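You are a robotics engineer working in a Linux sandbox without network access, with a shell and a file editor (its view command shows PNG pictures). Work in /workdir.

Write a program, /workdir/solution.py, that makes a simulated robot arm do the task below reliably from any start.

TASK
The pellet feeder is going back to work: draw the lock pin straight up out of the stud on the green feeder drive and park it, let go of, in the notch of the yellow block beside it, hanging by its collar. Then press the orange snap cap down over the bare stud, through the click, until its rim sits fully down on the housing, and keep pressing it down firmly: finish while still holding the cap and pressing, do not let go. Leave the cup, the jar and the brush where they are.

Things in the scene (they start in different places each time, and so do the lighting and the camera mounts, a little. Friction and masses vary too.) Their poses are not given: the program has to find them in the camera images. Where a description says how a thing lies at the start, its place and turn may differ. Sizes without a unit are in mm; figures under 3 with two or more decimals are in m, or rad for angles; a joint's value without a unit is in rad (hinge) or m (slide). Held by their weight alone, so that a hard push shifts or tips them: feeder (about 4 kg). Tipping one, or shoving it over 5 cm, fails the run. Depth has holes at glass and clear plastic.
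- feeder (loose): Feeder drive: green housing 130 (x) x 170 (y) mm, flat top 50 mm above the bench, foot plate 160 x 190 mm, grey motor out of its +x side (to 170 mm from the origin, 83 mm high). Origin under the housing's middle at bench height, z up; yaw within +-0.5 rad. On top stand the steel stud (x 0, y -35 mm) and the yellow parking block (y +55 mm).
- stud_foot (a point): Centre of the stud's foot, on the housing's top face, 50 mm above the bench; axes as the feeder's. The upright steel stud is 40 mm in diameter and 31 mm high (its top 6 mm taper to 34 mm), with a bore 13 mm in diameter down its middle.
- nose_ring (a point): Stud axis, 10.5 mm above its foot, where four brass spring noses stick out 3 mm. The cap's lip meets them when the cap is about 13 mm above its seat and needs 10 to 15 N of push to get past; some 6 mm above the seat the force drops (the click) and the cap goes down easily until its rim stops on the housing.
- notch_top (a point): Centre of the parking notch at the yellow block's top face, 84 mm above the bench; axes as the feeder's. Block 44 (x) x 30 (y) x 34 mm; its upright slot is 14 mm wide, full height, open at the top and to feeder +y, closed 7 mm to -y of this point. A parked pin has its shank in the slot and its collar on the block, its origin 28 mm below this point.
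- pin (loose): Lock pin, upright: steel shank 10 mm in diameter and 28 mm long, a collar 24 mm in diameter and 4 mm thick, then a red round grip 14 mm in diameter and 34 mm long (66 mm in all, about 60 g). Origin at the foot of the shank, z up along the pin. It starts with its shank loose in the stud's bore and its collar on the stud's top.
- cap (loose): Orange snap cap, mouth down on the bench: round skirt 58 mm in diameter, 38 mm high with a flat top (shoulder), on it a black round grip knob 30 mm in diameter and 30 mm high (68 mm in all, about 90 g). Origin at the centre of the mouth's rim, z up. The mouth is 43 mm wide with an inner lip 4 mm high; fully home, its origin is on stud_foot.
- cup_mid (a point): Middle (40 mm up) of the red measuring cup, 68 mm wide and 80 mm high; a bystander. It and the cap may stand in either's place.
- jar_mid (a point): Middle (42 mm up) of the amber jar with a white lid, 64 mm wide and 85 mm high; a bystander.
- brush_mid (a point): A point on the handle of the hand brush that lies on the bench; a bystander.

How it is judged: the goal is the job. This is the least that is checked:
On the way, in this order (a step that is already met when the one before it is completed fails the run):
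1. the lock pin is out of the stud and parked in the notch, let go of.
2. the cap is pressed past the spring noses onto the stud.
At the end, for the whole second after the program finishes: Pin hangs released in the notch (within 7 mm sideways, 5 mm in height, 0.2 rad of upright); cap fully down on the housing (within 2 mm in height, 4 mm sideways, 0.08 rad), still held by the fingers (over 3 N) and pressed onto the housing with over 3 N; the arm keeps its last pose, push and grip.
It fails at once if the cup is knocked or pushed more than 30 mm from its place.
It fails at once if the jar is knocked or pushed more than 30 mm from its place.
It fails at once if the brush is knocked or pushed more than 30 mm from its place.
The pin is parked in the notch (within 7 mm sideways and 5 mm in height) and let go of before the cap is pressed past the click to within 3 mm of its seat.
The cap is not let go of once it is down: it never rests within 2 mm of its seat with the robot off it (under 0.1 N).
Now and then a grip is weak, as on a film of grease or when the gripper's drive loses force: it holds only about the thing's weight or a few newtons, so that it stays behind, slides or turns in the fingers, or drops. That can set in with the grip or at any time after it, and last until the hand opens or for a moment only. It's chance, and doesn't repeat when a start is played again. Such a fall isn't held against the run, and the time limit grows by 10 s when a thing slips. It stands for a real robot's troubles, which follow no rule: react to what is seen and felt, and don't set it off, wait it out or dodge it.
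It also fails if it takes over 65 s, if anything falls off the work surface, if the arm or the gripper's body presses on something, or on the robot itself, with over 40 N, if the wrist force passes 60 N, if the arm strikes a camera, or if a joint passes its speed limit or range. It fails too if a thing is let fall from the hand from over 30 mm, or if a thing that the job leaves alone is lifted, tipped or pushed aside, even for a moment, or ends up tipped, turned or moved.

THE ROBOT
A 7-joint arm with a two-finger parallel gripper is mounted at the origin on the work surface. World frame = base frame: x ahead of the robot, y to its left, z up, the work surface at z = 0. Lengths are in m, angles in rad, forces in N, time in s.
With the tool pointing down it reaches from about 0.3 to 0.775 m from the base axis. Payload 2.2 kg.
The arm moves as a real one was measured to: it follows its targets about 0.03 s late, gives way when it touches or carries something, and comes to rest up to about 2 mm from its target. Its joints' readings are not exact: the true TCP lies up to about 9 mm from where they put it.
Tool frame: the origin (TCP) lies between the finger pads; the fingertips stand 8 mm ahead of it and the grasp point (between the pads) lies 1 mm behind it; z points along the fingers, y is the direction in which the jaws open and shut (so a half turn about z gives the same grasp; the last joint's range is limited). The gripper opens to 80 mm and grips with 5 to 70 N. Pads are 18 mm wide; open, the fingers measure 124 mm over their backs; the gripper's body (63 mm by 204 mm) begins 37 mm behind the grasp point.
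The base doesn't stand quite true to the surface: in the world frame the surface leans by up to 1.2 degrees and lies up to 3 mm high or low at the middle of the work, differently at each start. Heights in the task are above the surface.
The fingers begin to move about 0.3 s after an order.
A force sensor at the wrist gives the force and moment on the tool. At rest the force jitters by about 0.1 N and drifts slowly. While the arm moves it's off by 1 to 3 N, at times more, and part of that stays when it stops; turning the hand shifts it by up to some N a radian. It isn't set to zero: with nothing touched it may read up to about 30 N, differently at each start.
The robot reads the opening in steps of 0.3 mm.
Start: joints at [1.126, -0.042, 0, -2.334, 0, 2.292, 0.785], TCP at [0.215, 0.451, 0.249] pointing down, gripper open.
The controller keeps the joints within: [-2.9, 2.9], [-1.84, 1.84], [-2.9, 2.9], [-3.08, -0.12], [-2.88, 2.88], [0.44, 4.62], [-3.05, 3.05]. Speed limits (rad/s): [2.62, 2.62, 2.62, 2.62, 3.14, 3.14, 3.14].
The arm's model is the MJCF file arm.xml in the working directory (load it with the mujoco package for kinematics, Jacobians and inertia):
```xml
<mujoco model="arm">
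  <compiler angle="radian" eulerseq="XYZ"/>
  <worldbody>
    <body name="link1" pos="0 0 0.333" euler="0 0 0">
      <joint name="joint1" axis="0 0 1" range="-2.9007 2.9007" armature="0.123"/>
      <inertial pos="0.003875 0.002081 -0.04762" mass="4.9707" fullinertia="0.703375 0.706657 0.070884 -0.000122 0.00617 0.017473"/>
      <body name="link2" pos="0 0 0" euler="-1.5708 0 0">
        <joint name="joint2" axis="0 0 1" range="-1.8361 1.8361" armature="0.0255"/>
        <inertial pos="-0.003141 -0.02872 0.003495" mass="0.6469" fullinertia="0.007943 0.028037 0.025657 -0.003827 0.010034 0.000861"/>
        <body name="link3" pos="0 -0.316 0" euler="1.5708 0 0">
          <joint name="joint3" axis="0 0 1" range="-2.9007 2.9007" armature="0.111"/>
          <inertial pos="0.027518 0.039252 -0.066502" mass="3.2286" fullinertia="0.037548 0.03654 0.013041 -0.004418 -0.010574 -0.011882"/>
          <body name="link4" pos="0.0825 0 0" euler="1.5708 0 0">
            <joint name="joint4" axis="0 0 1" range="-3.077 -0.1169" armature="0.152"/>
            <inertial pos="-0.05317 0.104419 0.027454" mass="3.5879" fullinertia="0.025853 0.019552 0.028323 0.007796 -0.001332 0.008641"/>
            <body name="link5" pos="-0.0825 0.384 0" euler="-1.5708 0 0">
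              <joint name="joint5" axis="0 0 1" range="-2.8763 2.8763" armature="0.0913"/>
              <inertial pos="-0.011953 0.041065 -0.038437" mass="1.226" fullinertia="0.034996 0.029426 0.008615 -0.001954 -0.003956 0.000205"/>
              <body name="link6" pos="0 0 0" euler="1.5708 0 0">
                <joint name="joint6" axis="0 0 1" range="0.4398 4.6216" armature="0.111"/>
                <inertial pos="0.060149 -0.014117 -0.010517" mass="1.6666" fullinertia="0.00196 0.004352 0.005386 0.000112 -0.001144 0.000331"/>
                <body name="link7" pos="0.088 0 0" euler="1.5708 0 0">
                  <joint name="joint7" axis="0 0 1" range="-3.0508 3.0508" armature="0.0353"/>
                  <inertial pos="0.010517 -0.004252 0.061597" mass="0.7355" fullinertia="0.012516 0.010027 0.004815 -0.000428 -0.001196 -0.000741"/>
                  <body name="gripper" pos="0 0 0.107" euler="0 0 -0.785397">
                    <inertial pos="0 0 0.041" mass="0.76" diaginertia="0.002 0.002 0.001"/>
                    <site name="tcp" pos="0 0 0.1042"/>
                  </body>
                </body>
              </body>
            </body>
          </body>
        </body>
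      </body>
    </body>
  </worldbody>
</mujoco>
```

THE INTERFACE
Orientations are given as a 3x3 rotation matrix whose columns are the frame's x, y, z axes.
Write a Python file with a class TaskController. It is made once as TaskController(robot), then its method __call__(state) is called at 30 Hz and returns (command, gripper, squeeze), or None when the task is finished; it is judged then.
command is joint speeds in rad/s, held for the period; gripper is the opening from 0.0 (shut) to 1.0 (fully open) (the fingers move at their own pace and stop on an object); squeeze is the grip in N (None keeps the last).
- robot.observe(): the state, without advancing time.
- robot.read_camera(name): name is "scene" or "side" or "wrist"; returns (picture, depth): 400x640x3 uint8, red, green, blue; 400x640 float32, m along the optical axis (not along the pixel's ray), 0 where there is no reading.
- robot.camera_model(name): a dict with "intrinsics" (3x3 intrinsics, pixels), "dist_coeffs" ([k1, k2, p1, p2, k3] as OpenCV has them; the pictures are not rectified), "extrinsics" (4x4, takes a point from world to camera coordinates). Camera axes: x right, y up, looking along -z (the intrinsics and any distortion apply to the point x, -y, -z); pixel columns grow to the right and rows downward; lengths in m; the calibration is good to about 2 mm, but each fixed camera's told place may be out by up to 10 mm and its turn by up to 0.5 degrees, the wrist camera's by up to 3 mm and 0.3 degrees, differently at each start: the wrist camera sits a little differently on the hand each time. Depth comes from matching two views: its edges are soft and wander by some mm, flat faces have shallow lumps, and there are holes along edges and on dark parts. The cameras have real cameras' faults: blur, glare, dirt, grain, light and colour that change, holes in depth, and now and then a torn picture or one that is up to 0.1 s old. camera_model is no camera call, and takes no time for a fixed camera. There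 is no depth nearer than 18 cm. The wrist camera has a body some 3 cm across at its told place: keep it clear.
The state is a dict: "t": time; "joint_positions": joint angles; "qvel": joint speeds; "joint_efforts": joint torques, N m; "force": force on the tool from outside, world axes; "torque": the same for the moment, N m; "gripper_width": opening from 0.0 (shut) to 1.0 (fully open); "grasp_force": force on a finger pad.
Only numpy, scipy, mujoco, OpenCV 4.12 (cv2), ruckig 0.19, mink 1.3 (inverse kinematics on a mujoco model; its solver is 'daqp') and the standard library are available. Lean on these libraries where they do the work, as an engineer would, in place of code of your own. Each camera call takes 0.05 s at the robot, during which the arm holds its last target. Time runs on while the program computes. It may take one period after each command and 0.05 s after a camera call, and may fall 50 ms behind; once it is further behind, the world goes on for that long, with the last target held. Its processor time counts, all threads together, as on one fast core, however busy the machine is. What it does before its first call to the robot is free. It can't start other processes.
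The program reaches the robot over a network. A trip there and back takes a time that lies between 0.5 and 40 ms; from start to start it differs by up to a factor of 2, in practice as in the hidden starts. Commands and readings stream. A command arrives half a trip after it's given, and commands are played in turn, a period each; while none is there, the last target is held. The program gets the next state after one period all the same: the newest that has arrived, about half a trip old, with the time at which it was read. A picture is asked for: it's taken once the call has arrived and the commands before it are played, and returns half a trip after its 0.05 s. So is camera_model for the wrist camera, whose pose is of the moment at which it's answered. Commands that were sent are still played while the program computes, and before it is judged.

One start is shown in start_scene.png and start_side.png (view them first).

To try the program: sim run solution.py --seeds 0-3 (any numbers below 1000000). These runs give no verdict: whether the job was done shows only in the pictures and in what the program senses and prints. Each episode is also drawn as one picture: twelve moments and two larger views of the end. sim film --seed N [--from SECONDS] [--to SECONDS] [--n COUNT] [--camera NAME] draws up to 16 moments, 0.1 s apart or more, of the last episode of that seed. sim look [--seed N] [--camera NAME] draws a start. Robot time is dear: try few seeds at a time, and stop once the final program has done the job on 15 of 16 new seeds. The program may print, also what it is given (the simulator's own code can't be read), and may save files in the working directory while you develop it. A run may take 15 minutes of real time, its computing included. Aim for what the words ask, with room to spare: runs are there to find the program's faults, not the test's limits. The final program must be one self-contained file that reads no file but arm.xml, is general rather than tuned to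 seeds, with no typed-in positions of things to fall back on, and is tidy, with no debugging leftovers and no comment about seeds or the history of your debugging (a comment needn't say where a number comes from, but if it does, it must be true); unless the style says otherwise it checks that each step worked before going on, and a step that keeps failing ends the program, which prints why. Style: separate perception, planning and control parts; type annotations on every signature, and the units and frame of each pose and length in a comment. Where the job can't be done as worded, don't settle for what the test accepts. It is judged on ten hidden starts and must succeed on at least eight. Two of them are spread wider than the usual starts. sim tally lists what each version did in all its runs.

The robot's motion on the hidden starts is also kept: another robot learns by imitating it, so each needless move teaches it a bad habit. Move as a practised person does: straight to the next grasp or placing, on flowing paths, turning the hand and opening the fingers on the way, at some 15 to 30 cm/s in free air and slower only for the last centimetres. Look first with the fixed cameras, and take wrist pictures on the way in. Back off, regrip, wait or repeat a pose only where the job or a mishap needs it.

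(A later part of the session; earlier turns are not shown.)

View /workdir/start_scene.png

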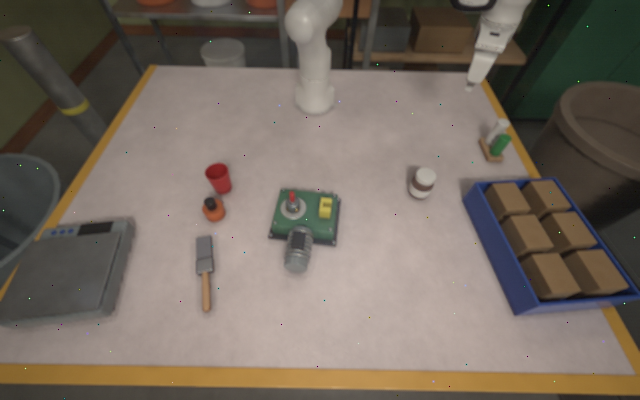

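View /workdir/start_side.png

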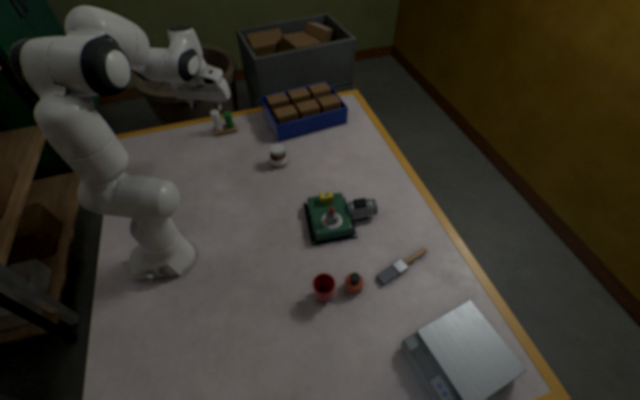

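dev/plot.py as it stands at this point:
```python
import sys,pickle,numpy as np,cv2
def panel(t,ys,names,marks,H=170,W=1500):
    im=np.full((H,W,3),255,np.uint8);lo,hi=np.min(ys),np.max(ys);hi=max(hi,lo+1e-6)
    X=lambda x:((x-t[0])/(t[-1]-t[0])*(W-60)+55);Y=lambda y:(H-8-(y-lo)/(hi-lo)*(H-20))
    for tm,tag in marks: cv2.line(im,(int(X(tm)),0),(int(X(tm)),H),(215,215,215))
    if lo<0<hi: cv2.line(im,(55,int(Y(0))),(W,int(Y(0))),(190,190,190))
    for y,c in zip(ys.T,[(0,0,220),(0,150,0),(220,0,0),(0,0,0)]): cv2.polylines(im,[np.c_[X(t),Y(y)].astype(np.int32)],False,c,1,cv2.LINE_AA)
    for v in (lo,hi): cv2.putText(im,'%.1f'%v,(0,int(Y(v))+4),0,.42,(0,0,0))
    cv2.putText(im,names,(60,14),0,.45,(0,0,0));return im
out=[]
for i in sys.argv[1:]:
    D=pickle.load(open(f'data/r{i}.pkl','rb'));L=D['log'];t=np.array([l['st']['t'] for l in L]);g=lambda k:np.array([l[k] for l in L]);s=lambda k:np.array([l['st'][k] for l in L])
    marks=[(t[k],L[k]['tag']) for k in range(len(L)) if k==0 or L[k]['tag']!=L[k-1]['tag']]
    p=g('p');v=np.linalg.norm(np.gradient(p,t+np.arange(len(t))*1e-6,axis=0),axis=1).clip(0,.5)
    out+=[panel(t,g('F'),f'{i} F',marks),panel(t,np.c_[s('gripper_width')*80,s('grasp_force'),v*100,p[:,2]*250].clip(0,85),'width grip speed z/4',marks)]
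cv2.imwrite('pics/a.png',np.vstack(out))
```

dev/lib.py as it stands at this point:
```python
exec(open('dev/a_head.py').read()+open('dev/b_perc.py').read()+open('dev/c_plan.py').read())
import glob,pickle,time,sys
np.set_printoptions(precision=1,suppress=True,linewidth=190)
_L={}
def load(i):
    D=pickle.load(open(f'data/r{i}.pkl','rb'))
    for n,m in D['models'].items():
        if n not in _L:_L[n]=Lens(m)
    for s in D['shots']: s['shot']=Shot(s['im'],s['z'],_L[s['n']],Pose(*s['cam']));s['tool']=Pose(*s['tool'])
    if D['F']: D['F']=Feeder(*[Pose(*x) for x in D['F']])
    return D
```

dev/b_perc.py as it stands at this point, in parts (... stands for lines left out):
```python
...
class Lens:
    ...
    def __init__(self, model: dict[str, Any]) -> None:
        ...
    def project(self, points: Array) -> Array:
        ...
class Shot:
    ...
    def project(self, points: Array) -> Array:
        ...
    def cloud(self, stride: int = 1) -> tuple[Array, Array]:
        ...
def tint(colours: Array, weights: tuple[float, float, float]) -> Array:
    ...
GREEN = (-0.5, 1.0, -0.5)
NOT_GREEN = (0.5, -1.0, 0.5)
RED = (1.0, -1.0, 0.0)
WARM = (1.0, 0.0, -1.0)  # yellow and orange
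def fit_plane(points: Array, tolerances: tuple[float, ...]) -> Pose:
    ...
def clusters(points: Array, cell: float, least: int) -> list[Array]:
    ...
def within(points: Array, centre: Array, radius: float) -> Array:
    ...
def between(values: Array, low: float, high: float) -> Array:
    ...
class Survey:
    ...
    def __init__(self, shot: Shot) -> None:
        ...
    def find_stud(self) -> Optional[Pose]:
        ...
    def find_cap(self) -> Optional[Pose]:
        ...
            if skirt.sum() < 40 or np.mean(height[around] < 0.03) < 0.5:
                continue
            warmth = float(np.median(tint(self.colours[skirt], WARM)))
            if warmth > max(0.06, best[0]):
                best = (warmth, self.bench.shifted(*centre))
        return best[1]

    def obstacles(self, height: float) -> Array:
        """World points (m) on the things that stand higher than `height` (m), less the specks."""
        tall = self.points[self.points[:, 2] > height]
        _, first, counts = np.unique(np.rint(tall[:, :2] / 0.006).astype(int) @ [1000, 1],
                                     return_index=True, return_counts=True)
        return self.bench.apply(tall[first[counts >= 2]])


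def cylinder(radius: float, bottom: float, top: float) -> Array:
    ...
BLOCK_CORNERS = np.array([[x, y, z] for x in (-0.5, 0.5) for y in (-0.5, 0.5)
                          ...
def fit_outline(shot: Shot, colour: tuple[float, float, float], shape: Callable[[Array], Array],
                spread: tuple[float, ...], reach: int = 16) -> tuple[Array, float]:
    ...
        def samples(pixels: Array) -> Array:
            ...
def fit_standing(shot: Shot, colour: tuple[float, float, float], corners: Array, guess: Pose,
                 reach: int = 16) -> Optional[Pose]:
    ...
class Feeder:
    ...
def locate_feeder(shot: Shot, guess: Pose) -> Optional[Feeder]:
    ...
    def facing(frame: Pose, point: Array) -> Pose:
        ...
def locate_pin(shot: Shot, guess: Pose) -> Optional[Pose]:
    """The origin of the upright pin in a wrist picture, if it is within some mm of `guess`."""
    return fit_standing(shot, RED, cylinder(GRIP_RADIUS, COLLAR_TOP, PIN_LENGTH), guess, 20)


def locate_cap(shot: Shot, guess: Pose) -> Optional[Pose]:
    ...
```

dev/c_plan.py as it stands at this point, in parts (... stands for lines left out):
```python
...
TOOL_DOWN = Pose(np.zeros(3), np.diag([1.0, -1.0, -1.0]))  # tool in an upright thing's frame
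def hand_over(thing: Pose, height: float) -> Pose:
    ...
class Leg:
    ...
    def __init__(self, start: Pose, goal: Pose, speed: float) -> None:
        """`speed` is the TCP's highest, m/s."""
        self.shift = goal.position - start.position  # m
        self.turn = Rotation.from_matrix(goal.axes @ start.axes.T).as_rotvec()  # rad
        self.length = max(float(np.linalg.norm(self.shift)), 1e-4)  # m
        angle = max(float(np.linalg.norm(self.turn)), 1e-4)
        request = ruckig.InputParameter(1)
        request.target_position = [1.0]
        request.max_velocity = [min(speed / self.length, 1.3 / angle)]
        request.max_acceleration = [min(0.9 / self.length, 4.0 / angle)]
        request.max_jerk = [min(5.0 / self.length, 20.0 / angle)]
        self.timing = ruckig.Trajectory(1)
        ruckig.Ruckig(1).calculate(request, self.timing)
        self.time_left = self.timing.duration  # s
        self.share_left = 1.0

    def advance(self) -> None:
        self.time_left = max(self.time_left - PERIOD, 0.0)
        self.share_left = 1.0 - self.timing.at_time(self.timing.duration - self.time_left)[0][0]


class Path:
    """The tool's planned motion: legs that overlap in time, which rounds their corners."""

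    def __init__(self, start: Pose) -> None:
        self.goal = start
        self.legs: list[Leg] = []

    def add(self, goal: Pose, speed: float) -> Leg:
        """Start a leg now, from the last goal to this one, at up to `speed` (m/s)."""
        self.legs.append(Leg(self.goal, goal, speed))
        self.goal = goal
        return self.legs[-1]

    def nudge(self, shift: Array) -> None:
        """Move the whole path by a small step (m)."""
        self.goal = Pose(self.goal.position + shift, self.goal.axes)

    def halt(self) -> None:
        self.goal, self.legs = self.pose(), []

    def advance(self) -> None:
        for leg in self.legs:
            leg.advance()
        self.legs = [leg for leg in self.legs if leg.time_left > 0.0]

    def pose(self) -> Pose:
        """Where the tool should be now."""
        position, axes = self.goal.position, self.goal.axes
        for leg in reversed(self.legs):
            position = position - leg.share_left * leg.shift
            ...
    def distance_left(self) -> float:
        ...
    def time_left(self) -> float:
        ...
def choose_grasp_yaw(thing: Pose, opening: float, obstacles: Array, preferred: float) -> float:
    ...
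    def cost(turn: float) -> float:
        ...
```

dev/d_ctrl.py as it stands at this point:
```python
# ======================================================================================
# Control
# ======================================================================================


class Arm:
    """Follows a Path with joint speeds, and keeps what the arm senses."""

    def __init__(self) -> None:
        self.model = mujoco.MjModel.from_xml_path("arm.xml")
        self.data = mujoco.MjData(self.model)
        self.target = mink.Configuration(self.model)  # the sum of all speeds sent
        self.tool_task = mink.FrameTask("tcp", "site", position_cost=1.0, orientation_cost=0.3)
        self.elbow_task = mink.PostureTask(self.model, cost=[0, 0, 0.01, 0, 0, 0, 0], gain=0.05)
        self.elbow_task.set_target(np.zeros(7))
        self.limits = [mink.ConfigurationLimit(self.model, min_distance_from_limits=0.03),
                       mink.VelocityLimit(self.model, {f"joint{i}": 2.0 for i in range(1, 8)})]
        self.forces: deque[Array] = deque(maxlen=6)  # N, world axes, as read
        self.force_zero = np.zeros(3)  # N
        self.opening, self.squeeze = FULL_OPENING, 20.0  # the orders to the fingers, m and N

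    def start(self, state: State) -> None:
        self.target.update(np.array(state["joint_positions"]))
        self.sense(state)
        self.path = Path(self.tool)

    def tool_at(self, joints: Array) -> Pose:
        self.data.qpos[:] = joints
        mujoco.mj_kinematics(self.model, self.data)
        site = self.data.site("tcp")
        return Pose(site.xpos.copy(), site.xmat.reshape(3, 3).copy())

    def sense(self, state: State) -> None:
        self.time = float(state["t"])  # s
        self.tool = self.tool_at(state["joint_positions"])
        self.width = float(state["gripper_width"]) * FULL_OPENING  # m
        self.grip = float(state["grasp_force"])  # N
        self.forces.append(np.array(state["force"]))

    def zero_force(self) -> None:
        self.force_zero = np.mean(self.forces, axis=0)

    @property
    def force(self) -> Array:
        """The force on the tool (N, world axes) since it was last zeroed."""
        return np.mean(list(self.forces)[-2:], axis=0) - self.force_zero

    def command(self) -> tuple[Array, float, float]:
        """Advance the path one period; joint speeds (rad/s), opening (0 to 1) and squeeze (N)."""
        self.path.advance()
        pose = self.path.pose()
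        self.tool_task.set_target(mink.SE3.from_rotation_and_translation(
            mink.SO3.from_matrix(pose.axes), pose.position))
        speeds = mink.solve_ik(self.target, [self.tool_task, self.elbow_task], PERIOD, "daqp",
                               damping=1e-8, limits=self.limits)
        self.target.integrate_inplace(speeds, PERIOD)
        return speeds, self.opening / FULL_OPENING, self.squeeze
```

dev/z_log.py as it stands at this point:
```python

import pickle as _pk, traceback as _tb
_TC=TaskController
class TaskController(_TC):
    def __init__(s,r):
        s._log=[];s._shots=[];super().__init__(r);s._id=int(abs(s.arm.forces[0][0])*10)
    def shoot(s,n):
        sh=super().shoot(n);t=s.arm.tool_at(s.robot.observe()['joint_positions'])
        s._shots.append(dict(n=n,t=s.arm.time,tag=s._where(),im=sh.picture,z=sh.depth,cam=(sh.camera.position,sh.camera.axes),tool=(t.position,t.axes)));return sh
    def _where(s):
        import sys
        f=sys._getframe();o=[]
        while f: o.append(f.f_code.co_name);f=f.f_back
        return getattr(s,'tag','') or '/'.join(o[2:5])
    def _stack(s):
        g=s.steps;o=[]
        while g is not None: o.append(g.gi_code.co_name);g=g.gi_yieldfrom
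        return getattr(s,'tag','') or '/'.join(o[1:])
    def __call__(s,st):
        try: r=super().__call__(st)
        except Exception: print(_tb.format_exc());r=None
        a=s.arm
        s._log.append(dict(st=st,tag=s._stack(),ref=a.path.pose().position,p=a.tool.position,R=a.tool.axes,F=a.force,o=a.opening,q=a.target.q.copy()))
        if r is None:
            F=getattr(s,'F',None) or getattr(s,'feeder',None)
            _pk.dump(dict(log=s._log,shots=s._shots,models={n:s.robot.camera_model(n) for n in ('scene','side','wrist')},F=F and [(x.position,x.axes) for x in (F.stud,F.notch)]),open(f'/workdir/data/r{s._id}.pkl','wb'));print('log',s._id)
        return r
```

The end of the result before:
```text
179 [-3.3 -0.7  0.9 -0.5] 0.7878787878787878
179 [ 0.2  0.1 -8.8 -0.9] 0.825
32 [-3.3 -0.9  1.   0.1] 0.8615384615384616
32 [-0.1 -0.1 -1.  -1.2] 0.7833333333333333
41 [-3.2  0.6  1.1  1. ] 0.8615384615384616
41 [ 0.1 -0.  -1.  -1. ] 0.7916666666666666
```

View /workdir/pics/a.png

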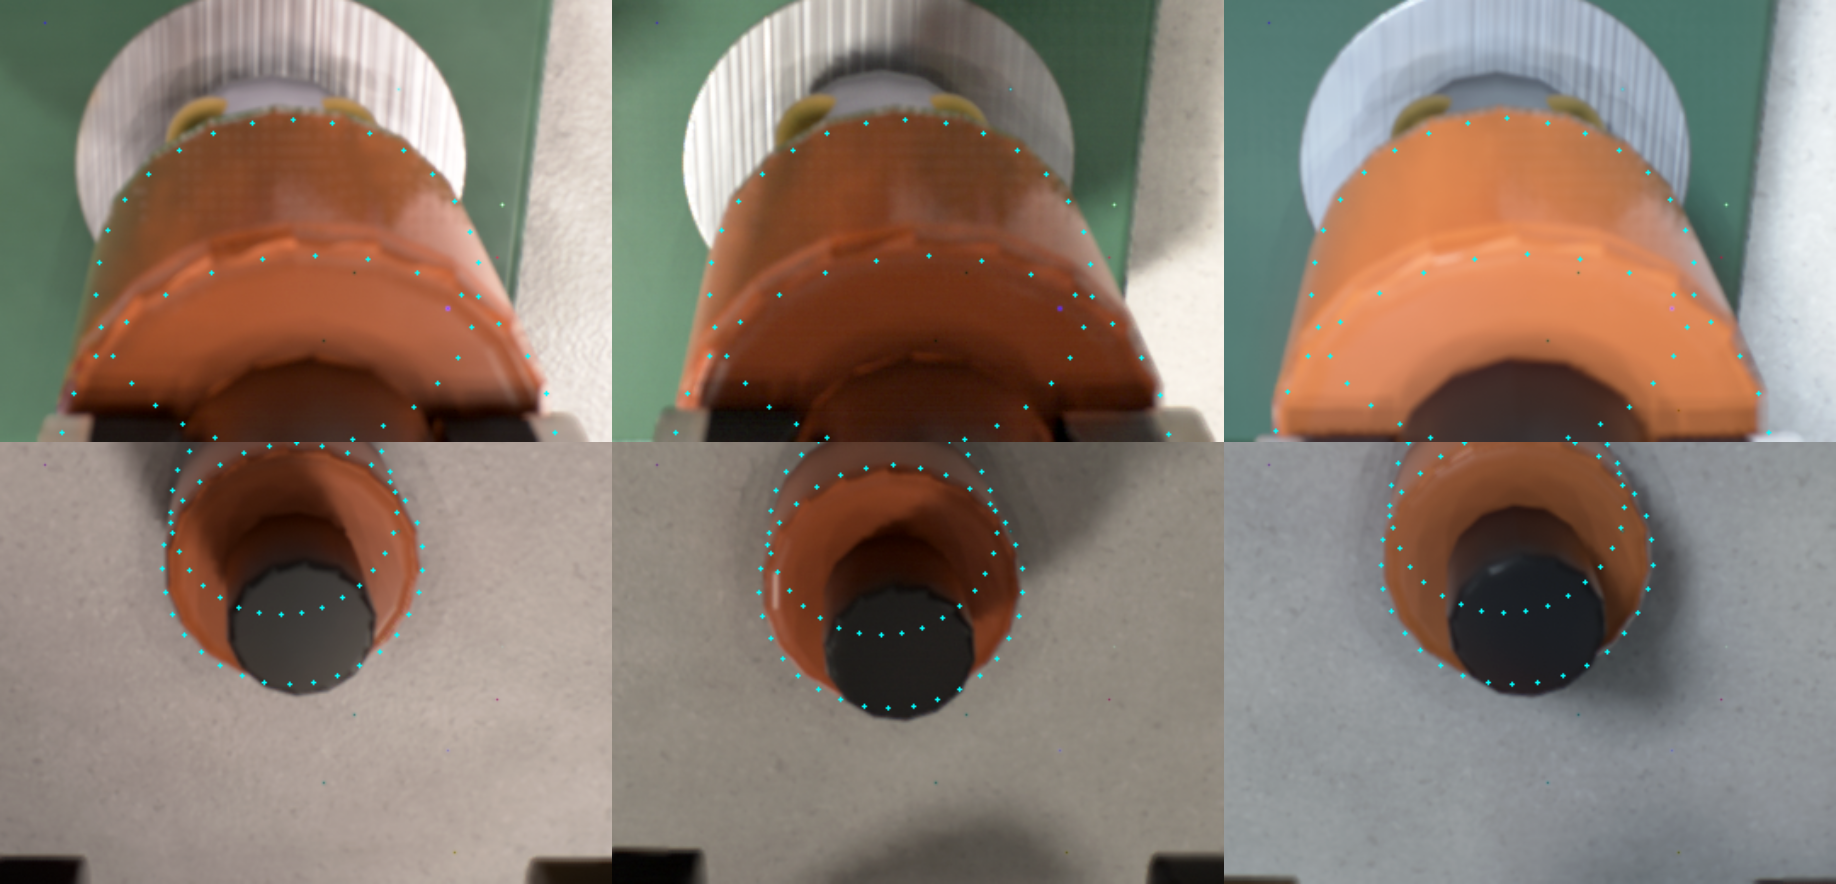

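```bash
cd /workdir; python - <<'E'
s=open('dev/b_perc.py').read()
s=s.replace('''    def obstacles(self''','''    def shows_parked_pin(self, stud: Pose) -> bool:
        """Whether the pin's grip stands on the block, given the stud's foot by this camera."""
        local = stud.shifted(0.0, STUD_TO_NOTCH, BLOCK_SIZE[2]).local(self.bench.apply(self.points))
        grip = within(local, np.zeros(2), 0.018) & (local[:, 2] > 0.012)
        return bool(grip.sum() >= 15 and np.median(tint(self.colours[grip], RED)) > 0.04
                    and abs(np.percentile(local[grip, 2], 90) - (PIN_LENGTH - SHANK_LENGTH)) < 0.009)

    def obstacles(self''')
s=s.replace('''    return fit_standing(shot, RED, cylinder(GRIP_RADIUS, COLLAR_TOP, PIN_LENGTH), guess, 20)
''','''    pin = fit_standing(shot, RED, cylinder(GRIP_RADIUS, COLLAR_TOP, PIN_LENGTH), guess, 20)
    if pin is None:
        return None
    axis = pin.apply(np.linspace([0.0, 0.0, COLLAR_TOP], [0.0, 0.0, PIN_LENGTH], 15))
    colours = cv2.remap(shot.picture, shot.project(axis)[None].astype(np.float32), None,
                        cv2.INTER_LINEAR)
    return pin if np.median(tint(colours, RED)) > 0.06 else None
''')
open('dev/b_perc.py','w').write(s)

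s=open('dev/c_plan.py').read()
s=s.replace('''class Path:''','''class BrakingLeg(Leg):
    """Takes a moving TCP to rest along its line of travel."""

    DURATION = 0.15  # s

    def __init__(self, velocity: Array) -> None:
        """`velocity` is the TCP's, m/s."""
        self.shift = velocity * self.DURATION / 2.0
        self.turn = np.zeros(3)
        self.length = float(np.linalg.norm(self.shift))
        self.time_left, self.share_left = self.DURATION, 1.0

    def advance(self) -> None:
        self.time_left = max(self.time_left - PERIOD, 0.0)
        self.share_left = (self.time_left / self.DURATION) ** 2


class Path:''')
s=s.replace('''    def add(self, goal: Pose, speed: float) -> Leg:''','''    def add(self, goal: Pose, speed: float) -> None:''').replace("        return self.legs[-1]\n","")
s=s.replace('''        self.legs: list[Leg] = []
''','''        self.legs: list[Leg] = []
        self.velocity = np.zeros(3)  # m/s, from the legs
''')
s=s.replace('''    def halt(self) -> None:
        self.goal, self.legs = self.pose(), []

    def advance(self) -> None:
        for leg in self.legs:
            leg.advance()
        self.legs = [leg for leg in self.legs if leg.time_left > 0.0]
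''','''    def brake(self) -> None:
        """Give up the running legs and come to rest."""
        self.goal, self.legs = self.pose(), [BrakingLeg(self.velocity)]
        self.nudge(self.legs[0].shift)

    def advance(self) -> None:
        self.velocity = np.zeros(3)
        for leg in self.legs:
            before = leg.share_left
            leg.advance()
            self.velocity += (before - leg.share_left) * leg.shift / PERIOD
        self.legs = [leg for leg in self.legs if leg.time_left > 0.0]
''')
s=s.replace("min(5.0 / self.length","min(4.0 / self.length")
open('dev/c_plan.py','w').write(s)
E
cat > dev/d_ctrl.py <<'E'
# ======================================================================================
# Control
# ======================================================================================

FINGER_DELAY = 0.3  # s from an order to the fingers' first motion
STIFFNESS = 2000.0  # N/m, about how the arm gives way along the tool
BUMP_FORCE = 12.0  # N; more than this in free air is a collision


class Mishap(Exception):
    """A step went wrong in a way that another try may mend; the text says how."""


class Arm:
    """Follows a Path with joint speeds, and keeps what the arm senses."""

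    def __init__(self) -> None:
        self.model = mujoco.MjModel.from_xml_path("arm.xml")
        self.data = mujoco.MjData(self.model)
        self.target = mink.Configuration(self.model)  # the start plus all speeds sent
        self.tool_task = mink.FrameTask("tcp", "site", position_cost=1.0, orientation_cost=0.3)
        self.elbow_task = mink.PostureTask(self.model, cost=[0, 0, 0.01, 0, 0, 0, 0], gain=0.05)
        self.elbow_task.set_target(np.zeros(7))
        self.limits = [mink.ConfigurationLimit(self.model, min_distance_from_limits=0.03),
                       mink.VelocityLimit(self.model, {f"joint{i}": 2.0 for i in range(1, 8)})]
        self.forces: deque[Array] = deque(maxlen=2)  # N, world axes, as read
        self.places: deque[Array] = deque(maxlen=4)  # m, the TCP's latest positions
        self.opening, self.squeeze = FULL_OPENING, 20.0  # the orders to the fingers, m and N
        self.held_width: Optional[float] = None  # m, of the thing that should be in the hand

    def start(self, state: State) -> None:
        self.target.update(np.array(state["joint_positions"]))
        self.force_zero = np.array(state["force"])  # N
        self.sense(state)
        self.path = Path(self.tool)

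    def tool_at(self, joints: Array) -> Pose:
        self.data.qpos[:] = joints
        mujoco.mj_kinematics(self.model, self.data)
        site = self.data.site("tcp")
        return Pose(site.xpos.copy(), site.xmat.reshape(3, 3).copy())

    def sense(self, state: State) -> None:
        self.time = float(state["t"])  # s
        self.tool = self.tool_at(state["joint_positions"])
        self.width = float(state["gripper_width"]) * FULL_OPENING  # m
        self.grip = float(state["grasp_force"])  # N
        self.forces.append(np.array(state["force"]))
        self.places.append(self.tool.position)

    def command(self) -> tuple[Array, float, float]:
        """Advance the path one period; joint speeds (rad/s), opening (0 to 1) and squeeze (N)."""
        self.path.advance()
        return self.solve(self.target, self.path.pose()), self.opening / FULL_OPENING, self.squeeze

    def solve(self, joints: mink.Configuration, tool: Pose) -> Array:
        """Step `joints` for one period towards the tool pose; returns their speeds (rad/s)."""
        self.tool_task.set_target(mink.SE3.from_rotation_and_translation(
            mink.SO3.from_matrix(tool.axes), tool.position))
        speeds = mink.solve_ik(joints, [self.tool_task, self.elbow_task], PERIOD, "daqp",
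                               damping=1e-8, limits=self.limits)
        joints.integrate_inplace(speeds, PERIOD)
        return speeds

    @property
    def force(self) -> Array:
        """The contact force on the tool, N, world axes."""
        return np.mean(self.forces, axis=0) - self.force_zero

    @property
    def speed(self) -> float:
        """The TCP's, m/s."""
        return float(np.linalg.norm(self.places[-1] - self.places[0])) / (3 * PERIOD)

    @property
    def grip_is_weak(self) -> bool:
        return self.grip < 0.4 * self.squeeze

    def check_held(self) -> None:
        if self.held_width is not None and self.width < self.held_width - 0.004:
            self.held_width = None
            raise Mishap("it slipped out of the fingers")

    def move(self, goal: Pose, speed: float, blend: float = 0.0,
             stop: Callable[[], bool] = lambda: False) -> Steps:
        """Move through free air at `speed` (m/s), until `blend` (m) is left for the next move.

        Returns False if it ended early because `stop` said so.
        """
        self.path.add(goal, speed)
        while self.path.distance_left() > blend:
            yield
            self.check_held()
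            if np.linalg.norm(self.force) > BUMP_FORCE:
                raise Mishap("the hand bumped into something")
            self.force_zero = self.force_zero + 0.05 * self.force
            if stop():
                return False
        return True

    def stop(self) -> Steps:
        self.path.brake()
        while self.path.legs:
            yield

    def settle(self) -> Steps:
        """Let the arm catch up with its path, as a sharp wrist picture needs."""
        for tick in range(12):
            if tick >= 2 and self.speed < 0.012:
                return
            yield

    def close(self, width: float, squeeze: float) -> Steps:
        """Grip a thing `width` (m) wide with `squeeze` (N)."""
        self.opening, self.squeeze = 0.0, squeeze
        for _ in range(45):
            if self.grip > 2.0 and abs(self.width - width) < 0.003:
                self.held_width = width
                return
            if self.width < width - 0.004:
                break
            yield
        raise Mishap("the fingers did not close on it")

    def open(self, opening: float, clear: float) -> Steps:
        """Order an `opening` (m) and wait until the fingers are `clear` (m) apart."""
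        self.opening, self.held_width = opening, None
        for _ in range(60):
            if self.width > clear:
                return
            yield
        raise TaskFailure("the fingers do not open")

    def relax(self, up: Array) -> None:
        """Take out the push that the arm is giving against the direction `up`."""
        self.path.add(Pose(self.path.goal.position
                           + up * max(float((self.tool.position - self.path.goal.position) @ up)
                                      - 0.0005, 0.0), self.path.goal.axes), 0.05)

    def push_step(self, line: Pose, speed: float) -> None:
        """One period of moving down the z axis of `line` at `speed` (m/s).

        In free air it steers the TCP onto the line; in contact it yields to sideways forces.
        """
        force = self.force @ line.axes
        side = float(np.hypot(force[0], force[1]))
        step = np.zeros(3)
        if side > 2.5:
            step[:2] = force[:2] / side * min(0.002 * (side - 2.5), 0.015) * PERIOD
        elif force[2] < 2.5 and not self.path.legs:
            step[:2] = -0.12 * np.clip(line.local(self.tool.position)[:2], -0.0015, 0.0015)
        step[2] = -speed * PERIOD
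        self.path.nudge(line.axes @ step)

    def lower(self, line: Pose, floor: float, speed: float, touch: float = 4.0) -> Steps:
        """Go down `line` at `speed` (m/s) to a force of `touch` (N) or to the height `floor` (m).

        Returns the TCP's height (m) in `line` at the end.
        """
        rate = 0.0
        while self.force @ line.up < touch and line.local(self.tool.position)[2] > floor:
            rate = min(rate + 0.4 * PERIOD, speed)
            self.push_step(line, rate)
            yield
            self.check_held()
        if self.path.legs:
            self.path.brake()
        self.relax(line.up)
        return float(line.local(self.tool.position)[2])

    def press(self, line: Pose, force: Callable[[float], float], speed: float) -> Steps:
        """Go down `line` until the tool stands still under a force (N) that may vary with height.

        Returns the TCP's heights (m) in `line` where it met 7 N first and where it ended.
        """
        rate, steady, first = 0.0, 0, None
        for _ in range(int(6.0 / PERIOD)):
            height, push = float(line.local(self.tool.position)[2]), float(self.force @ line.up)
            if first is None and push > 7.0:
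                first = height
            shortfall = force(height) - push
            steady = steady + 1 if abs(shortfall) < 2.5 and self.speed < 0.004 else 0
            if steady >= 4:
                return height if first is None else first, height
            if height < -0.02:
                break
            wanted = speed if push < 2.0 else np.clip(5.0 * shortfall / STIFFNESS, -speed, speed)
            rate = min(rate + 0.4 * PERIOD, wanted)
            self.push_step(line, rate)
            yield
            self.check_held()
        raise Mishap("the push met no steady support")


E
cat > dev/e_task.py <<'E'
# ======================================================================================
# Task
# ======================================================================================

TRIES = 5
TRAVEL_SPEED, NEAR_SPEED, FEEL_SPEED = 0.28, 0.18, 0.045  # m/s
PRESS_FORCE = 23.0  # N: well over the noses' 15, and the push that is held at the end


@dataclass(frozen=True)
class Grasp:
    """How a thing is taken from above."""

    height: float  # m, of the TCP above the thing's origin
    width: float  # m, of the part gripped
    opening: float  # m, of the jaws on the way in and out
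    squeeze: float  # N


# The fingertips stop 6 mm short of the pin's collar and of the cap's shoulder.
PIN_GRASP = Grasp(COLLAR_TOP + FINGERTIP + 0.006, 2 * GRIP_RADIUS, 0.034, 30.0)
CAP_GRASP = Grasp(SKIRT_HEIGHT + FINGERTIP + 0.006, 2 * KNOB_RADIUS, 0.050, 60.0)


class TaskController:
    """Does the job, one control period per call."""

    def __init__(self, robot: Any) -> None:
        self.arm = Arm()
        self.robot = robot
        models = {name: robot.camera_model(name) for name in ("scene", "side", "wrist")}
        self.arm.start(robot.observe())
        self.lenses = {name: Lens(model) for name, model in models.items()}
        # Camera poses: in the world, but the wrist camera's in the tool frame.
        self.mounts = {name: Pose(np.asarray(model["extrinsics"])[:3, 3],
                                  np.asarray(model["extrinsics"])[:3, :3]).inverse()
                       for name, model in models.items()}
        self.mounts["wrist"] = self.arm.tool.inverse() @ self.mounts["wrist"]
        self.steps = self.run()

    def __call__(self, state: State) -> Optional[tuple[Array, float, float]]:
        self.arm.sense(state)
        try:
            next(self.steps)
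        except StopIteration:
            return None
        except (TaskFailure, Mishap) as failure:
            self.report(f"giving up: {failure}")
            return None
        return self.arm.command()

    def report(self, text: str) -> None:
        print(f"{self.arm.time:5.1f} s  {text}")

    def run(self) -> Steps:
        self.survey_bench()
        yield from self.park_pin()
        yield from self.fit_cap()

    # ---- Looking ----

    def shoot(self, name: str) -> Shot:
        picture, depth = self.robot.read_camera(name)
        camera = self.mounts[name]
        if name == "wrist":
            camera = self.arm.tool_at(self.robot.observe()["joint_positions"]) @ camera
        return Shot(picture, depth, self.lenses[name], camera)

    def look(self, find: Callable[[Shot], Any]) -> Steps:
        """What `find` makes of a wrist picture; a spoilt picture is taken again."""
        yield from self.arm.settle()
        for _ in range(3):
            found = find(self.shoot("wrist"))
            if found is not None:
                return found
            yield
        return None

    def survey_bench(self) -> None:
        """Find the feeder, the cap and what stands in the way, with a fixed camera."""
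        for name in ("scene", "side") * 2:
            survey = Survey(self.shoot(name))
            stud, cap = survey.find_stud(), survey.find_cap()
            if stud is not None and cap is not None:
                self.survey_camera, self.rough_stud, self.rough_cap = name, stud, cap
                self.obstacles = survey.obstacles(SKIRT_HEIGHT + 0.007)
                return
        raise TaskFailure("the fixed cameras do not show the feeder and the cap")

    def view_feeder(self) -> Steps:
        """Go over the feeder and measure it; returns the picture."""
        def measure(shot: Shot) -> Optional[tuple[Feeder, Shot]]:
            feeder = locate_feeder(shot, self.rough_stud)
            return None if feeder is None else (feeder, shot)

        for ahead, height in ((0.0, 0.135), (0.015, 0.17)):
            yield from self.arm.move(hand_over(self.rough_stud.shifted(ahead, 0.008), height),
                                     TRAVEL_SPEED)
            found = yield from self.look(measure)
            if found is not None:
                self.feeder, shot = found
                return shot
        raise TaskFailure("the wrist camera cannot make out the stud and the block")

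    # ---- Handling ----

    def take(self, thing: Pose, grasp: Grasp, lift: float, speed: float, blend: float) -> Steps:
        """Grip an upright thing and lift it by `lift` (m), all but the last `blend` (m).

        Returns the tool's pose in the thing's frame.
        """
        arm, hand = self.arm, hand_over(thing, grasp.height)
        yield from arm.move(hand.shifted(z=-0.008), NEAR_SPEED, 0.015)
        yield from arm.move(hand, 0.04, stop=lambda: arm.path.time_left() < FINGER_DELAY - 0.05)
        for _ in range(TRIES):
            yield from arm.close(grasp.width, grasp.squeeze)
            in_thing = thing.inverse() @ arm.tool
            if (yield from arm.move(hand.shifted(z=-lift), speed, blend, lambda: arm.grip_is_weak)):
                return in_thing
            self.report("the grip went weak: setting down to grip again")
            yield from arm.stop()
            yield from self.set_down(thing.shifted(z=grasp.height), grasp)
            yield from arm.move(hand, 0.04, 0.002)
        raise TaskFailure("the grip keeps going weak")

    def set_down(self, line: Pose, grasp: Grasp) -> Steps:
        """Lower the held thing until the TCP is at the origin of `line` or it lands, and let go."""
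        yield from self.arm.lower(line, 0.004, 0.07)
        yield from self.arm.open(grasp.opening, grasp.width + 0.008)

    def rise(self, height: float) -> Steps:
        """Go straight up until the TCP is `height` (m) above the housing, after a mishap."""
        arm = self.arm
        yield from arm.stop()
        gap = height - self.feeder.stud.local(arm.tool.position)[2]
        arm.path.add(Pose(arm.tool.position + [0.0, 0.0, max(gap, 0.0)], arm.path.goal.axes),
                     NEAR_SPEED)
        while arm.path.distance_left() > 0.01:
            yield

    # ---- The pin ----

    def park_pin(self) -> Steps:
        """Get the pin from wherever it is into the notch; ends on the way to the cap."""
        for _ in range(TRIES):
            self.arm.opening = PIN_GRASP.opening
            pin, parked = yield from self.find_pin()
            try:
                if not parked:
                    yield from self.transfer_pin(pin)
                yield from self.approach_cap(0.0)
            except Mishap as mishap:
                self.report(f"pin: {mishap}")
                yield from self.arm.stop()
                if self.arm.held_width is not None:
                    raise TaskFailure("the pin cannot be brought into the notch") from mishap
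                yield from self.arm.open(PIN_GRASP.opening, 0.0)
                yield from self.rise(0.11)
                continue
            if parked or Survey(self.shoot(self.survey_camera)).shows_parked_pin(self.rough_stud):
                self.report("the pin hangs in the notch")
                return
            self.report("the pin does not show in the notch: going back to look")
        raise TaskFailure("the pin does not get parked")

    def find_pin(self) -> Steps:
        """Returns the upright pin's origin, and whether it is parked."""
        shot = yield from self.view_feeder()
        in_bore = self.feeder.stud.shifted(z=STUD_HEIGHT - SHANK_LENGTH)
        in_notch = self.feeder.notch.shifted(0.0, 0.002, -SHANK_LENGTH)
        for _ in range(3):
            for place in (in_bore, in_notch):
                pin = locate_pin(shot, place)
                if pin is not None and np.linalg.norm(pin.position - place.position) < 0.0045:
                    return pin, place is in_notch
            shot = self.shoot("wrist")
        raise TaskFailure("the pin is in neither the stud nor the notch")

    def transfer_pin(self, pin: Pose) -> Steps:
        """Draw the pin, hang it in the notch, let go and start upwards."""
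        arm, notch = self.arm, self.feeder.notch
        clear = 0.012  # m between the pin's foot and the block on the way over
        lift = clear - notch.local(pin.position)[2]
        tool_in_pin = yield from self.take(pin, PIN_GRASP, lift, 0.12, 0.010)
        # Aim a little off the slot's closed end; the other places are for when the foot is blocked.
        for x, y in ((0, 2), (0, 4.5), (2.5, 4), (-2.5, 4), (5.5, 4), (-5.5, 4), (9, 4), (-9, 4)):
            hand = notch.shifted(x / 1000, y / 1000, -SHANK_LENGTH) @ tool_in_pin
            line = Pose(hand.position, notch.axes)
            yield from arm.move(hand.shifted(z=-SHANK_LENGTH - clear), NEAR_SPEED, 0.001)
            height = yield from arm.lower(line, -0.002, FEEL_SPEED)
            if height < SHANK_LENGTH - 0.005:
                self.report(f"the pin is down in the notch, {1000 * height:+.1f} mm from the expected")
                yield from arm.open(PIN_GRASP.opening, PIN_GRASP.width + 0.006)
                yield from arm.move(hand.shifted(z=-0.055), NEAR_SPEED, 0.022)
                return
            self.report("the pin's foot is on the block: trying beside")
            clear = height - SHANK_LENGTH + 0.004
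            arm.path.add(Pose(arm.tool.position + 0.004 * notch.up, hand.axes), NEAR_SPEED)
            while arm.path.legs:
                yield
        raise Mishap("its foot does not find the slot")

    # ---- The cap ----

    def approach_cap(self, extra: float) -> Steps:
        """Go over the cap, `extra` (m) above the usual view, the hand turned to clear the rest."""
        cap = self.rough_cap
        yaw = choose_grasp_yaw(cap, CAP_GRASP.opening, self.obstacles, self.feeder.stud.yaw)
        self.rough_cap = Pose(cap.position, axes_from(cap.up, yaw))
        self.arm.opening = CAP_GRASP.opening
        yield from self.arm.move(hand_over(self.rough_cap, 0.15 + extra), TRAVEL_SPEED)

    def fit_cap(self) -> Steps:
        """Get the cap from wherever it is onto the stud, and end pressing it down."""
        for _ in range(TRIES):
            cap = yield from self.look(lambda shot: locate_cap(shot, self.rough_cap))
            if cap is None:
                raise TaskFailure("the wrist camera cannot make out the cap")
            try:
                yield from self.transfer_cap(cap)
                return
            except Mishap as mishap:
                self.report(f"cap: {mishap}")
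                yield from self.arm.stop()
                yield from self.arm.open(CAP_GRASP.opening, 0.0)
                yield from self.rise(0.11)
                yield from self.approach_cap(0.0)
        raise TaskFailure("the cap does not get seated")

    def transfer_cap(self, cap: Pose) -> Steps:
        arm, stud = self.arm, self.feeder.stud
        carry = STUD_HEIGHT + 0.022  # m, of the rim above the housing
        lift = carry - stud.local(cap.position)[2]
        tool_in_cap = yield from self.take(cap, CAP_GRASP, lift, 0.25, 0.04)
        hand = stud @ tool_in_cap
        line = Pose(hand.position, stud.axes)
        yield from arm.move(hand.shifted(z=-carry), TRAVEL_SPEED, 0.004)
        first, height = yield from arm.press(
            line, lambda z: 10.0 if z > STUD_HEIGHT - 0.008 else PRESS_FORCE, FEEL_SPEED)
        self.report(f"cap {first*1000:.1f} {height*1000:.1f} {arm.force} {arm.grip}")
E
cat > dev/mk.sh <<'E'
cd /workdir; cat dev/a_head.py dev/b_perc.py dev/c_plan.py dev/d_ctrl.py dev/e_task.py > solution.py; cat solution.py dev/z_log.py > dev/run.py
E
sh dev/mk.sh; sim run dev/run.py --seeds 6,8-14 | grep -v drawn
```

```text
seed 6: ran (15.47 s, 0.05 s of it while the program computed)
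  peaks (forces smoothed over 0.04 s; joint_speed as a share of its limit): {'wrist_N': 22.64, 'joint_speed': 0.33}
  printed:
      6.5 s  the pin is down in the notch, -2.5 mm from the expected
      9.0 s  the pin hangs in the notch
     14.2 s  cap 12.2 -1.7 [-5.1892604  -0.10671205 23.03072347] 59.99137278646231
    log 79
seed 8: ran (15.36 s)
  peaks (forces smoothed over 0.04 s; joint_speed as a share of its limit): {'wrist_N': 23.39, 'joint_speed': 0.24}
  printed:
      6.4 s  the pin is down in the notch, +0.3 mm from the expected
      8.9 s  the pin hangs in the notch
     14.1 s  cap 12.1 -2.0 [-5.69330719 -0.79682718 23.87324699] 59.98740468174219
    log 3
seed 9: ran (15.99 s)
  peaks (forces smoothed over 0.04 s; joint_speed as a share of its limit): {'wrist_N': 22.37, 'joint_speed': 0.28}
  printed:
      6.1 s  the pin is down in the notch, -0.2 mm from the expected
      9.1 s  the pin hangs in the notch
     14.7 s  cap 12.1 -1.4 [-4.63532793  0.28924888 22.33739059] 59.91459298878908
    log 79
seed 10: ran (15.26 s)
  peaks (forces smoothed over 0.04 s; joint_speed as a share of its limit): {'wrist_N': 23.9, 'joint_speed': 0.25}
  printed:
      6.4 s  the pin is down in the notch, -0.1 mm from the expected
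      8.8 s  the pin hangs in the notch
     13.9 s  cap 11.3 -1.7 [-5.69747289 -1.02434855 24.39350785] 59.992515072226524
    log 52
seed 11: ran (15.48 s)
  peaks (forces smoothed over 0.04 s; joint_speed as a share of its limit): {'wrist_N': 24.64, 'joint_speed': 0.31}
  printed:
      6.5 s  the pin is down in the notch, +0.2 mm from the expected
      9.0 s  the pin hangs in the notch
     14.2 s  cap 11.2 -1.9 [-6.40254474  2.04464494 24.41922322] 60.000321976840496
    log 117
seed 12: ran (16.72 s)
  peaks (forces smoothed over 0.04 s; joint_speed as a share of its limit): {'wrist_N': 21.97, 'joint_speed': 0.29}
  printed:
      6.0 s  the pin is down in the notch, +0.0 mm from the expected
      9.4 s  the pin hangs in the notch
     15.4 s  cap 11.8 -2.0 [-4.74391435 -0.50310731 21.67368542] 59.999507926404476
    log 61
seed 13: ran (16.62 s)
  peaks (forces smoothed over 0.04 s; joint_speed as a share of its limit): {'wrist_N': 22.85, 'joint_speed': 0.24}
  printed:
      6.0 s  the pin is down in the notch, +0.5 mm from the expected
      9.3 s  the pin hangs in the notch
     15.3 s  cap 11.4 -2.4 [-5.27986544 -0.73347233 23.46448673] 60.00323697924614
    log 39
seed 14: ran (15.94 s, 0.05 s of it while the program computed)
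  peaks (forces smoothed over 0.04 s; joint_speed as a share of its limit): {'wrist_N': 23.21, 'joint_speed': 0.33}
  printed:
      6.4 s  the pin is down in the notch, -0.4 mm from the expected
      9.1 s  the pin hangs in the notch
     14.6 s  cap 11.7 -2.4 [-5.49048397  0.23542362 22.51562846] 60.031564347445965
    log 98
8 run
```

```bash
cd /workdir; sed -i 's/s._id=int(abs(s.arm.forces\[0\]\[0\])\*10)/s._id=int(abs(s.arm.forces[0][0])*1e5)/' dev/z_log.py; python dev/plot.py 3 52 117 61; sim film --seed 6 --from 4 --to 7.5 --n 16 --camera wrist
```

View /workdir/pics/a.png

```text
picture: /workdir/pics/part_0_6.png
```

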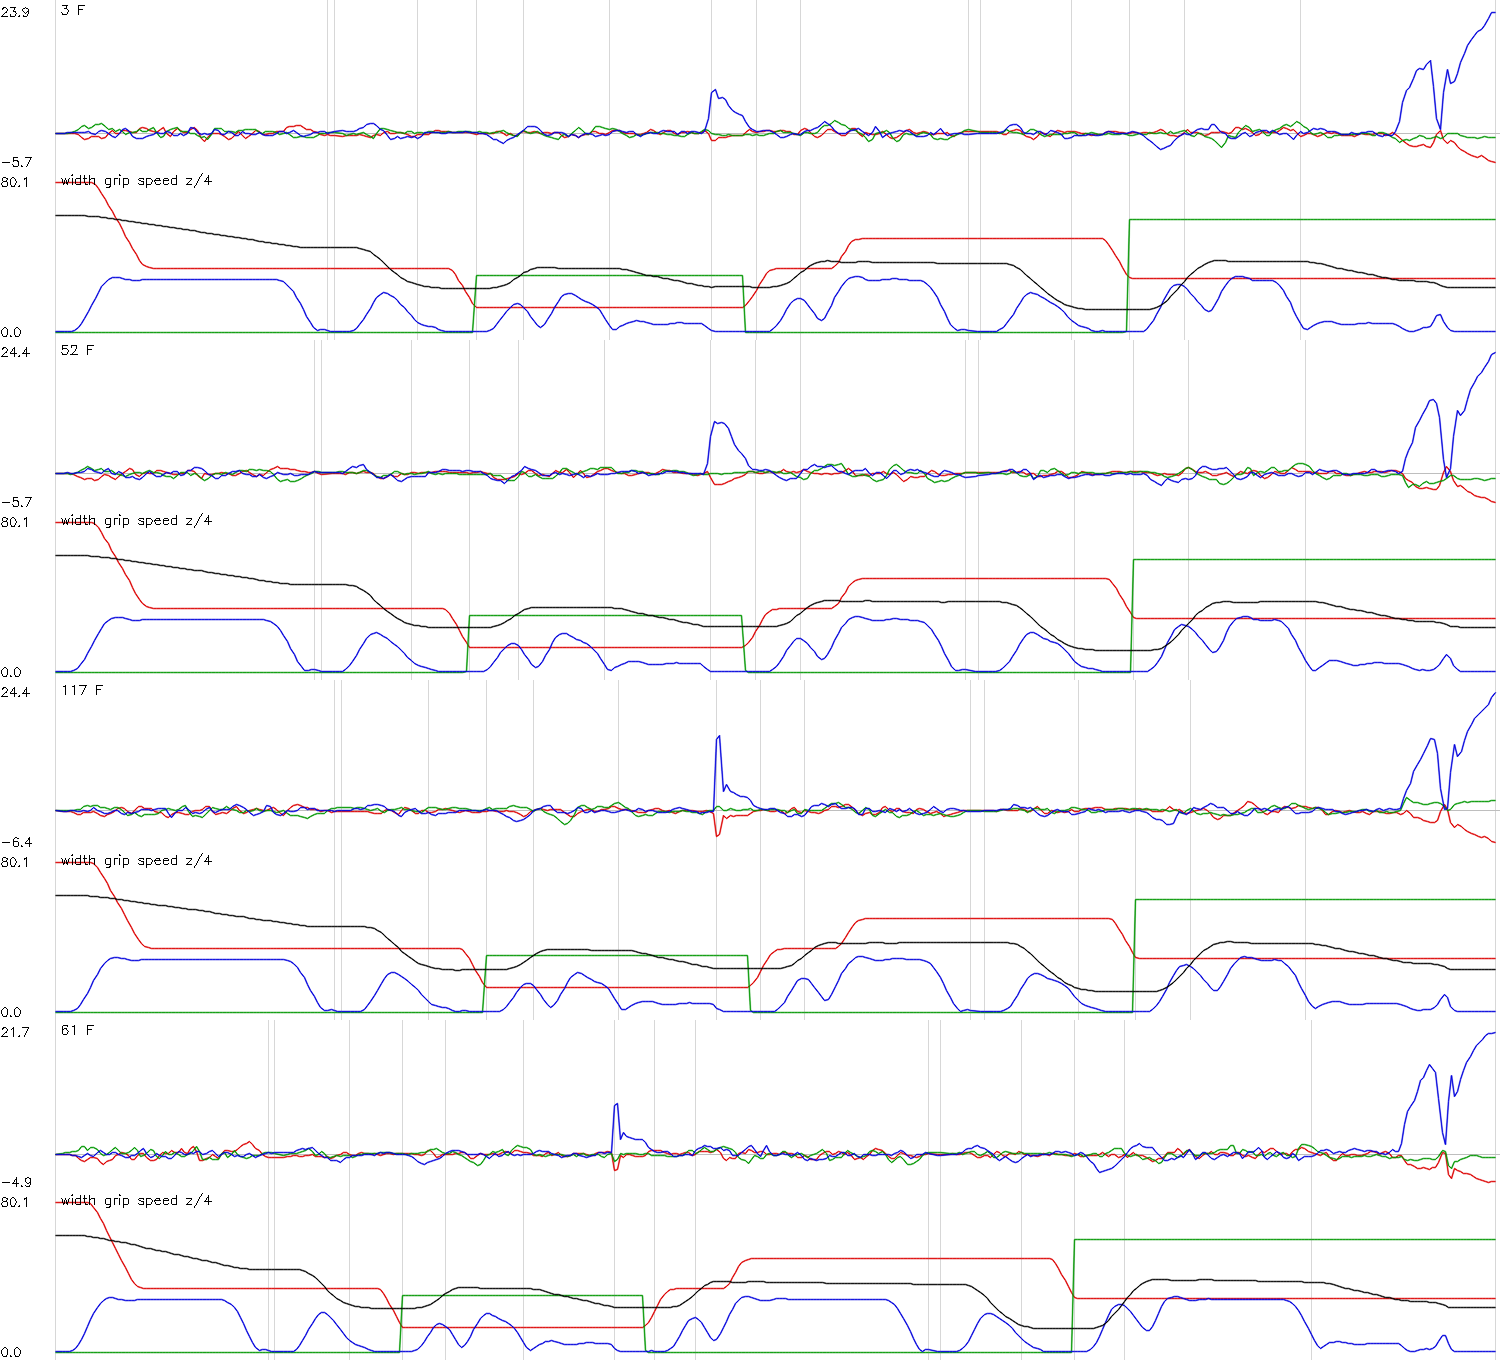

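View /workdir/pics/part_0_6.png

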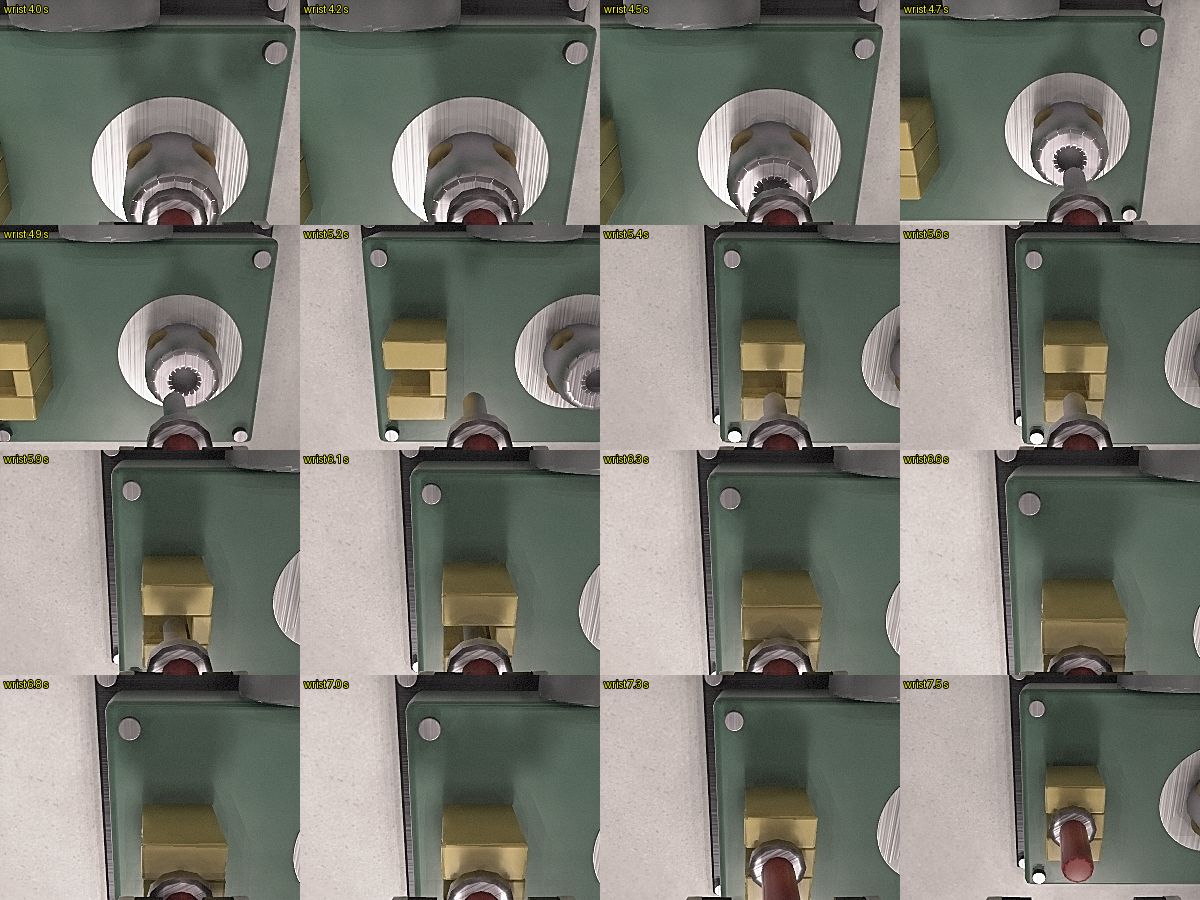

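```bash
cd /workdir; cat > dev/y_inj.py <<'E'

_TC0=TaskController
class TaskController(_TC0):
    """dev only: lets go of the held thing once, behind the controller's back"""
    def __init__(s,r):
        super().__init__(r);g=np.random.default_rng(int(abs(s.arm.forces[0][0])*1e5));s._t0=None;s._done=False
        s._what=WHAT or g.choice(['pin','cap']);s._at=g.uniform(*(PIN_T if s._what=='pin' else CAP_T));print('inject',s._what,MODE,round(s._at,2))
    def __call__(s,st):
        w=.014 if s._what=='pin' else .03;t=st['t']
        if s._t0 is None and s.arm.held_width==w: s._t0=t
        if MODE=='weak' and s._t0 is not None and not s._done and t>s._t0+s._at:
            if s.arm.opening>0: s._done=True
            st=dict(st);st['grasp_force']=min(st['grasp_force'],3.)
        r=super().__call__(st)
        if r is not None and s._t0 is not None and MODE=='drop' and 0<t-s._t0-s._at+.3<DUR: r=(r[0],(w+.002)/.08,r[2])
        if r is not None and s._t0 is not None and MODE=='weak' and not s._done and t>s._t0+s._at-.3: r=(r[0],r[1],5. if r[1]==0 else r[2])
        return r
E
inj(){ (cat solution.py; echo "WHAT,MODE,PIN_T,CAP_T,DUR=$1"; cat dev/y_inj.py dev/z_log.py) > dev/inj.py; }; declare -f inj > dev/inj.sh
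inj "'','drop',(.7,1.2),(.6,1.9),.25"; sim run dev/inj.py --seeds 20-25
```

```text
seed 20: ran (15.82 s)
  peaks (forces smoothed over 0.04 s; joint_speed as a share of its limit): {'wrist_N': 10.14, 'joint_speed': 0.37}
  printed:
    inject cap drop 1.5
      6.0 s  the pin is down in the notch, -0.2 mm from the expected
      8.7 s  the pin hangs in the notch
     12.2 s  cap: it slipped out of the fingers
     14.5 s  giving up: the wrist camera cannot make out the cap
    log 1691498
seed 21: ran (17.72 s)
  peaks (forces smoothed over 0.04 s; joint_speed as a share of its limit): {'wrist_N': 4.75, 'joint_speed': 0.31}
  printed:
    inject cap drop 1.78
      6.5 s  the pin is down in the notch, -2.4 mm from the expected
     10.0 s  the pin hangs in the notch
     13.8 s  cap: it slipped out of the fingers
     16.4 s  giving up: the wrist camera cannot make out the cap
    log 977243
seed 22: ran (19.45 s)
  peaks (forces smoothed over 0.04 s; joint_speed as a share of its limit): {'wrist_N': 23.66, 'joint_speed': 0.22}
  printed:
    inject cap drop 0.65
      5.7 s  the pin is down in the notch, +0.1 mm from the expected
      8.6 s  the pin hangs in the notch
     11.2 s  cap: it slipped out of the fingers
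     18.1 s  cap 12.0 -1.7 [-5.39069561 -1.90483147 24.10824239] 60.00211827456951
    log 656315
seed 23: ran (8.59 s)
  peaks (forces smoothed over 0.04 s; joint_speed as a share of its limit): {'wrist_N': 2.05, 'joint_speed': 0.24}
  printed:
    inject pin drop 0.99
      5.5 s  pin: it slipped out of the fingers
      7.1 s  giving up: the pin is in neither the stud nor the notch
    log 2032183
seed 24: ran (14.92 s)
  peaks (forces smoothed over 0.04 s; joint_speed as a share of its limit): {'wrist_N': 7.31, 'joint_speed': 0.22}
  printed:
    inject cap drop 1.13
      5.8 s  the pin is down in the notch, -0.2 mm from the expected
      8.5 s  the pin hangs in the notch
     11.6 s  cap: it slipped out of the fingers
     13.6 s  giving up: the wrist camera cannot make out the cap
    log 295701
seed 25: ran (8.78 s)
  peaks (forces smoothed over 0.04 s; joint_speed as a share of its limit): {'wrist_N': 2.23, 'joint_speed': 0.23}
  printed:
    inject pin drop 1.16
      5.5 s  pin: it slipped out of the fingers
      7.2 s  giving up: the pin is in neither the stud nor the notch
    log 121378
seed 20 drawn, picture: /workdir/pics/film_30_20.png
seed 21 drawn, picture: /workdir/pics/film_30_21.png
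seed 22 drawn, picture: /workdir/pics/film_30_22.png
seed 23 drawn, picture: /workdir/pics/film_30_23.png
seed 24 drawn, picture: /workdir/pics/film_30_24.png
seed 25 drawn, picture: /workdir/pics/film_30_25.png
6 run
```

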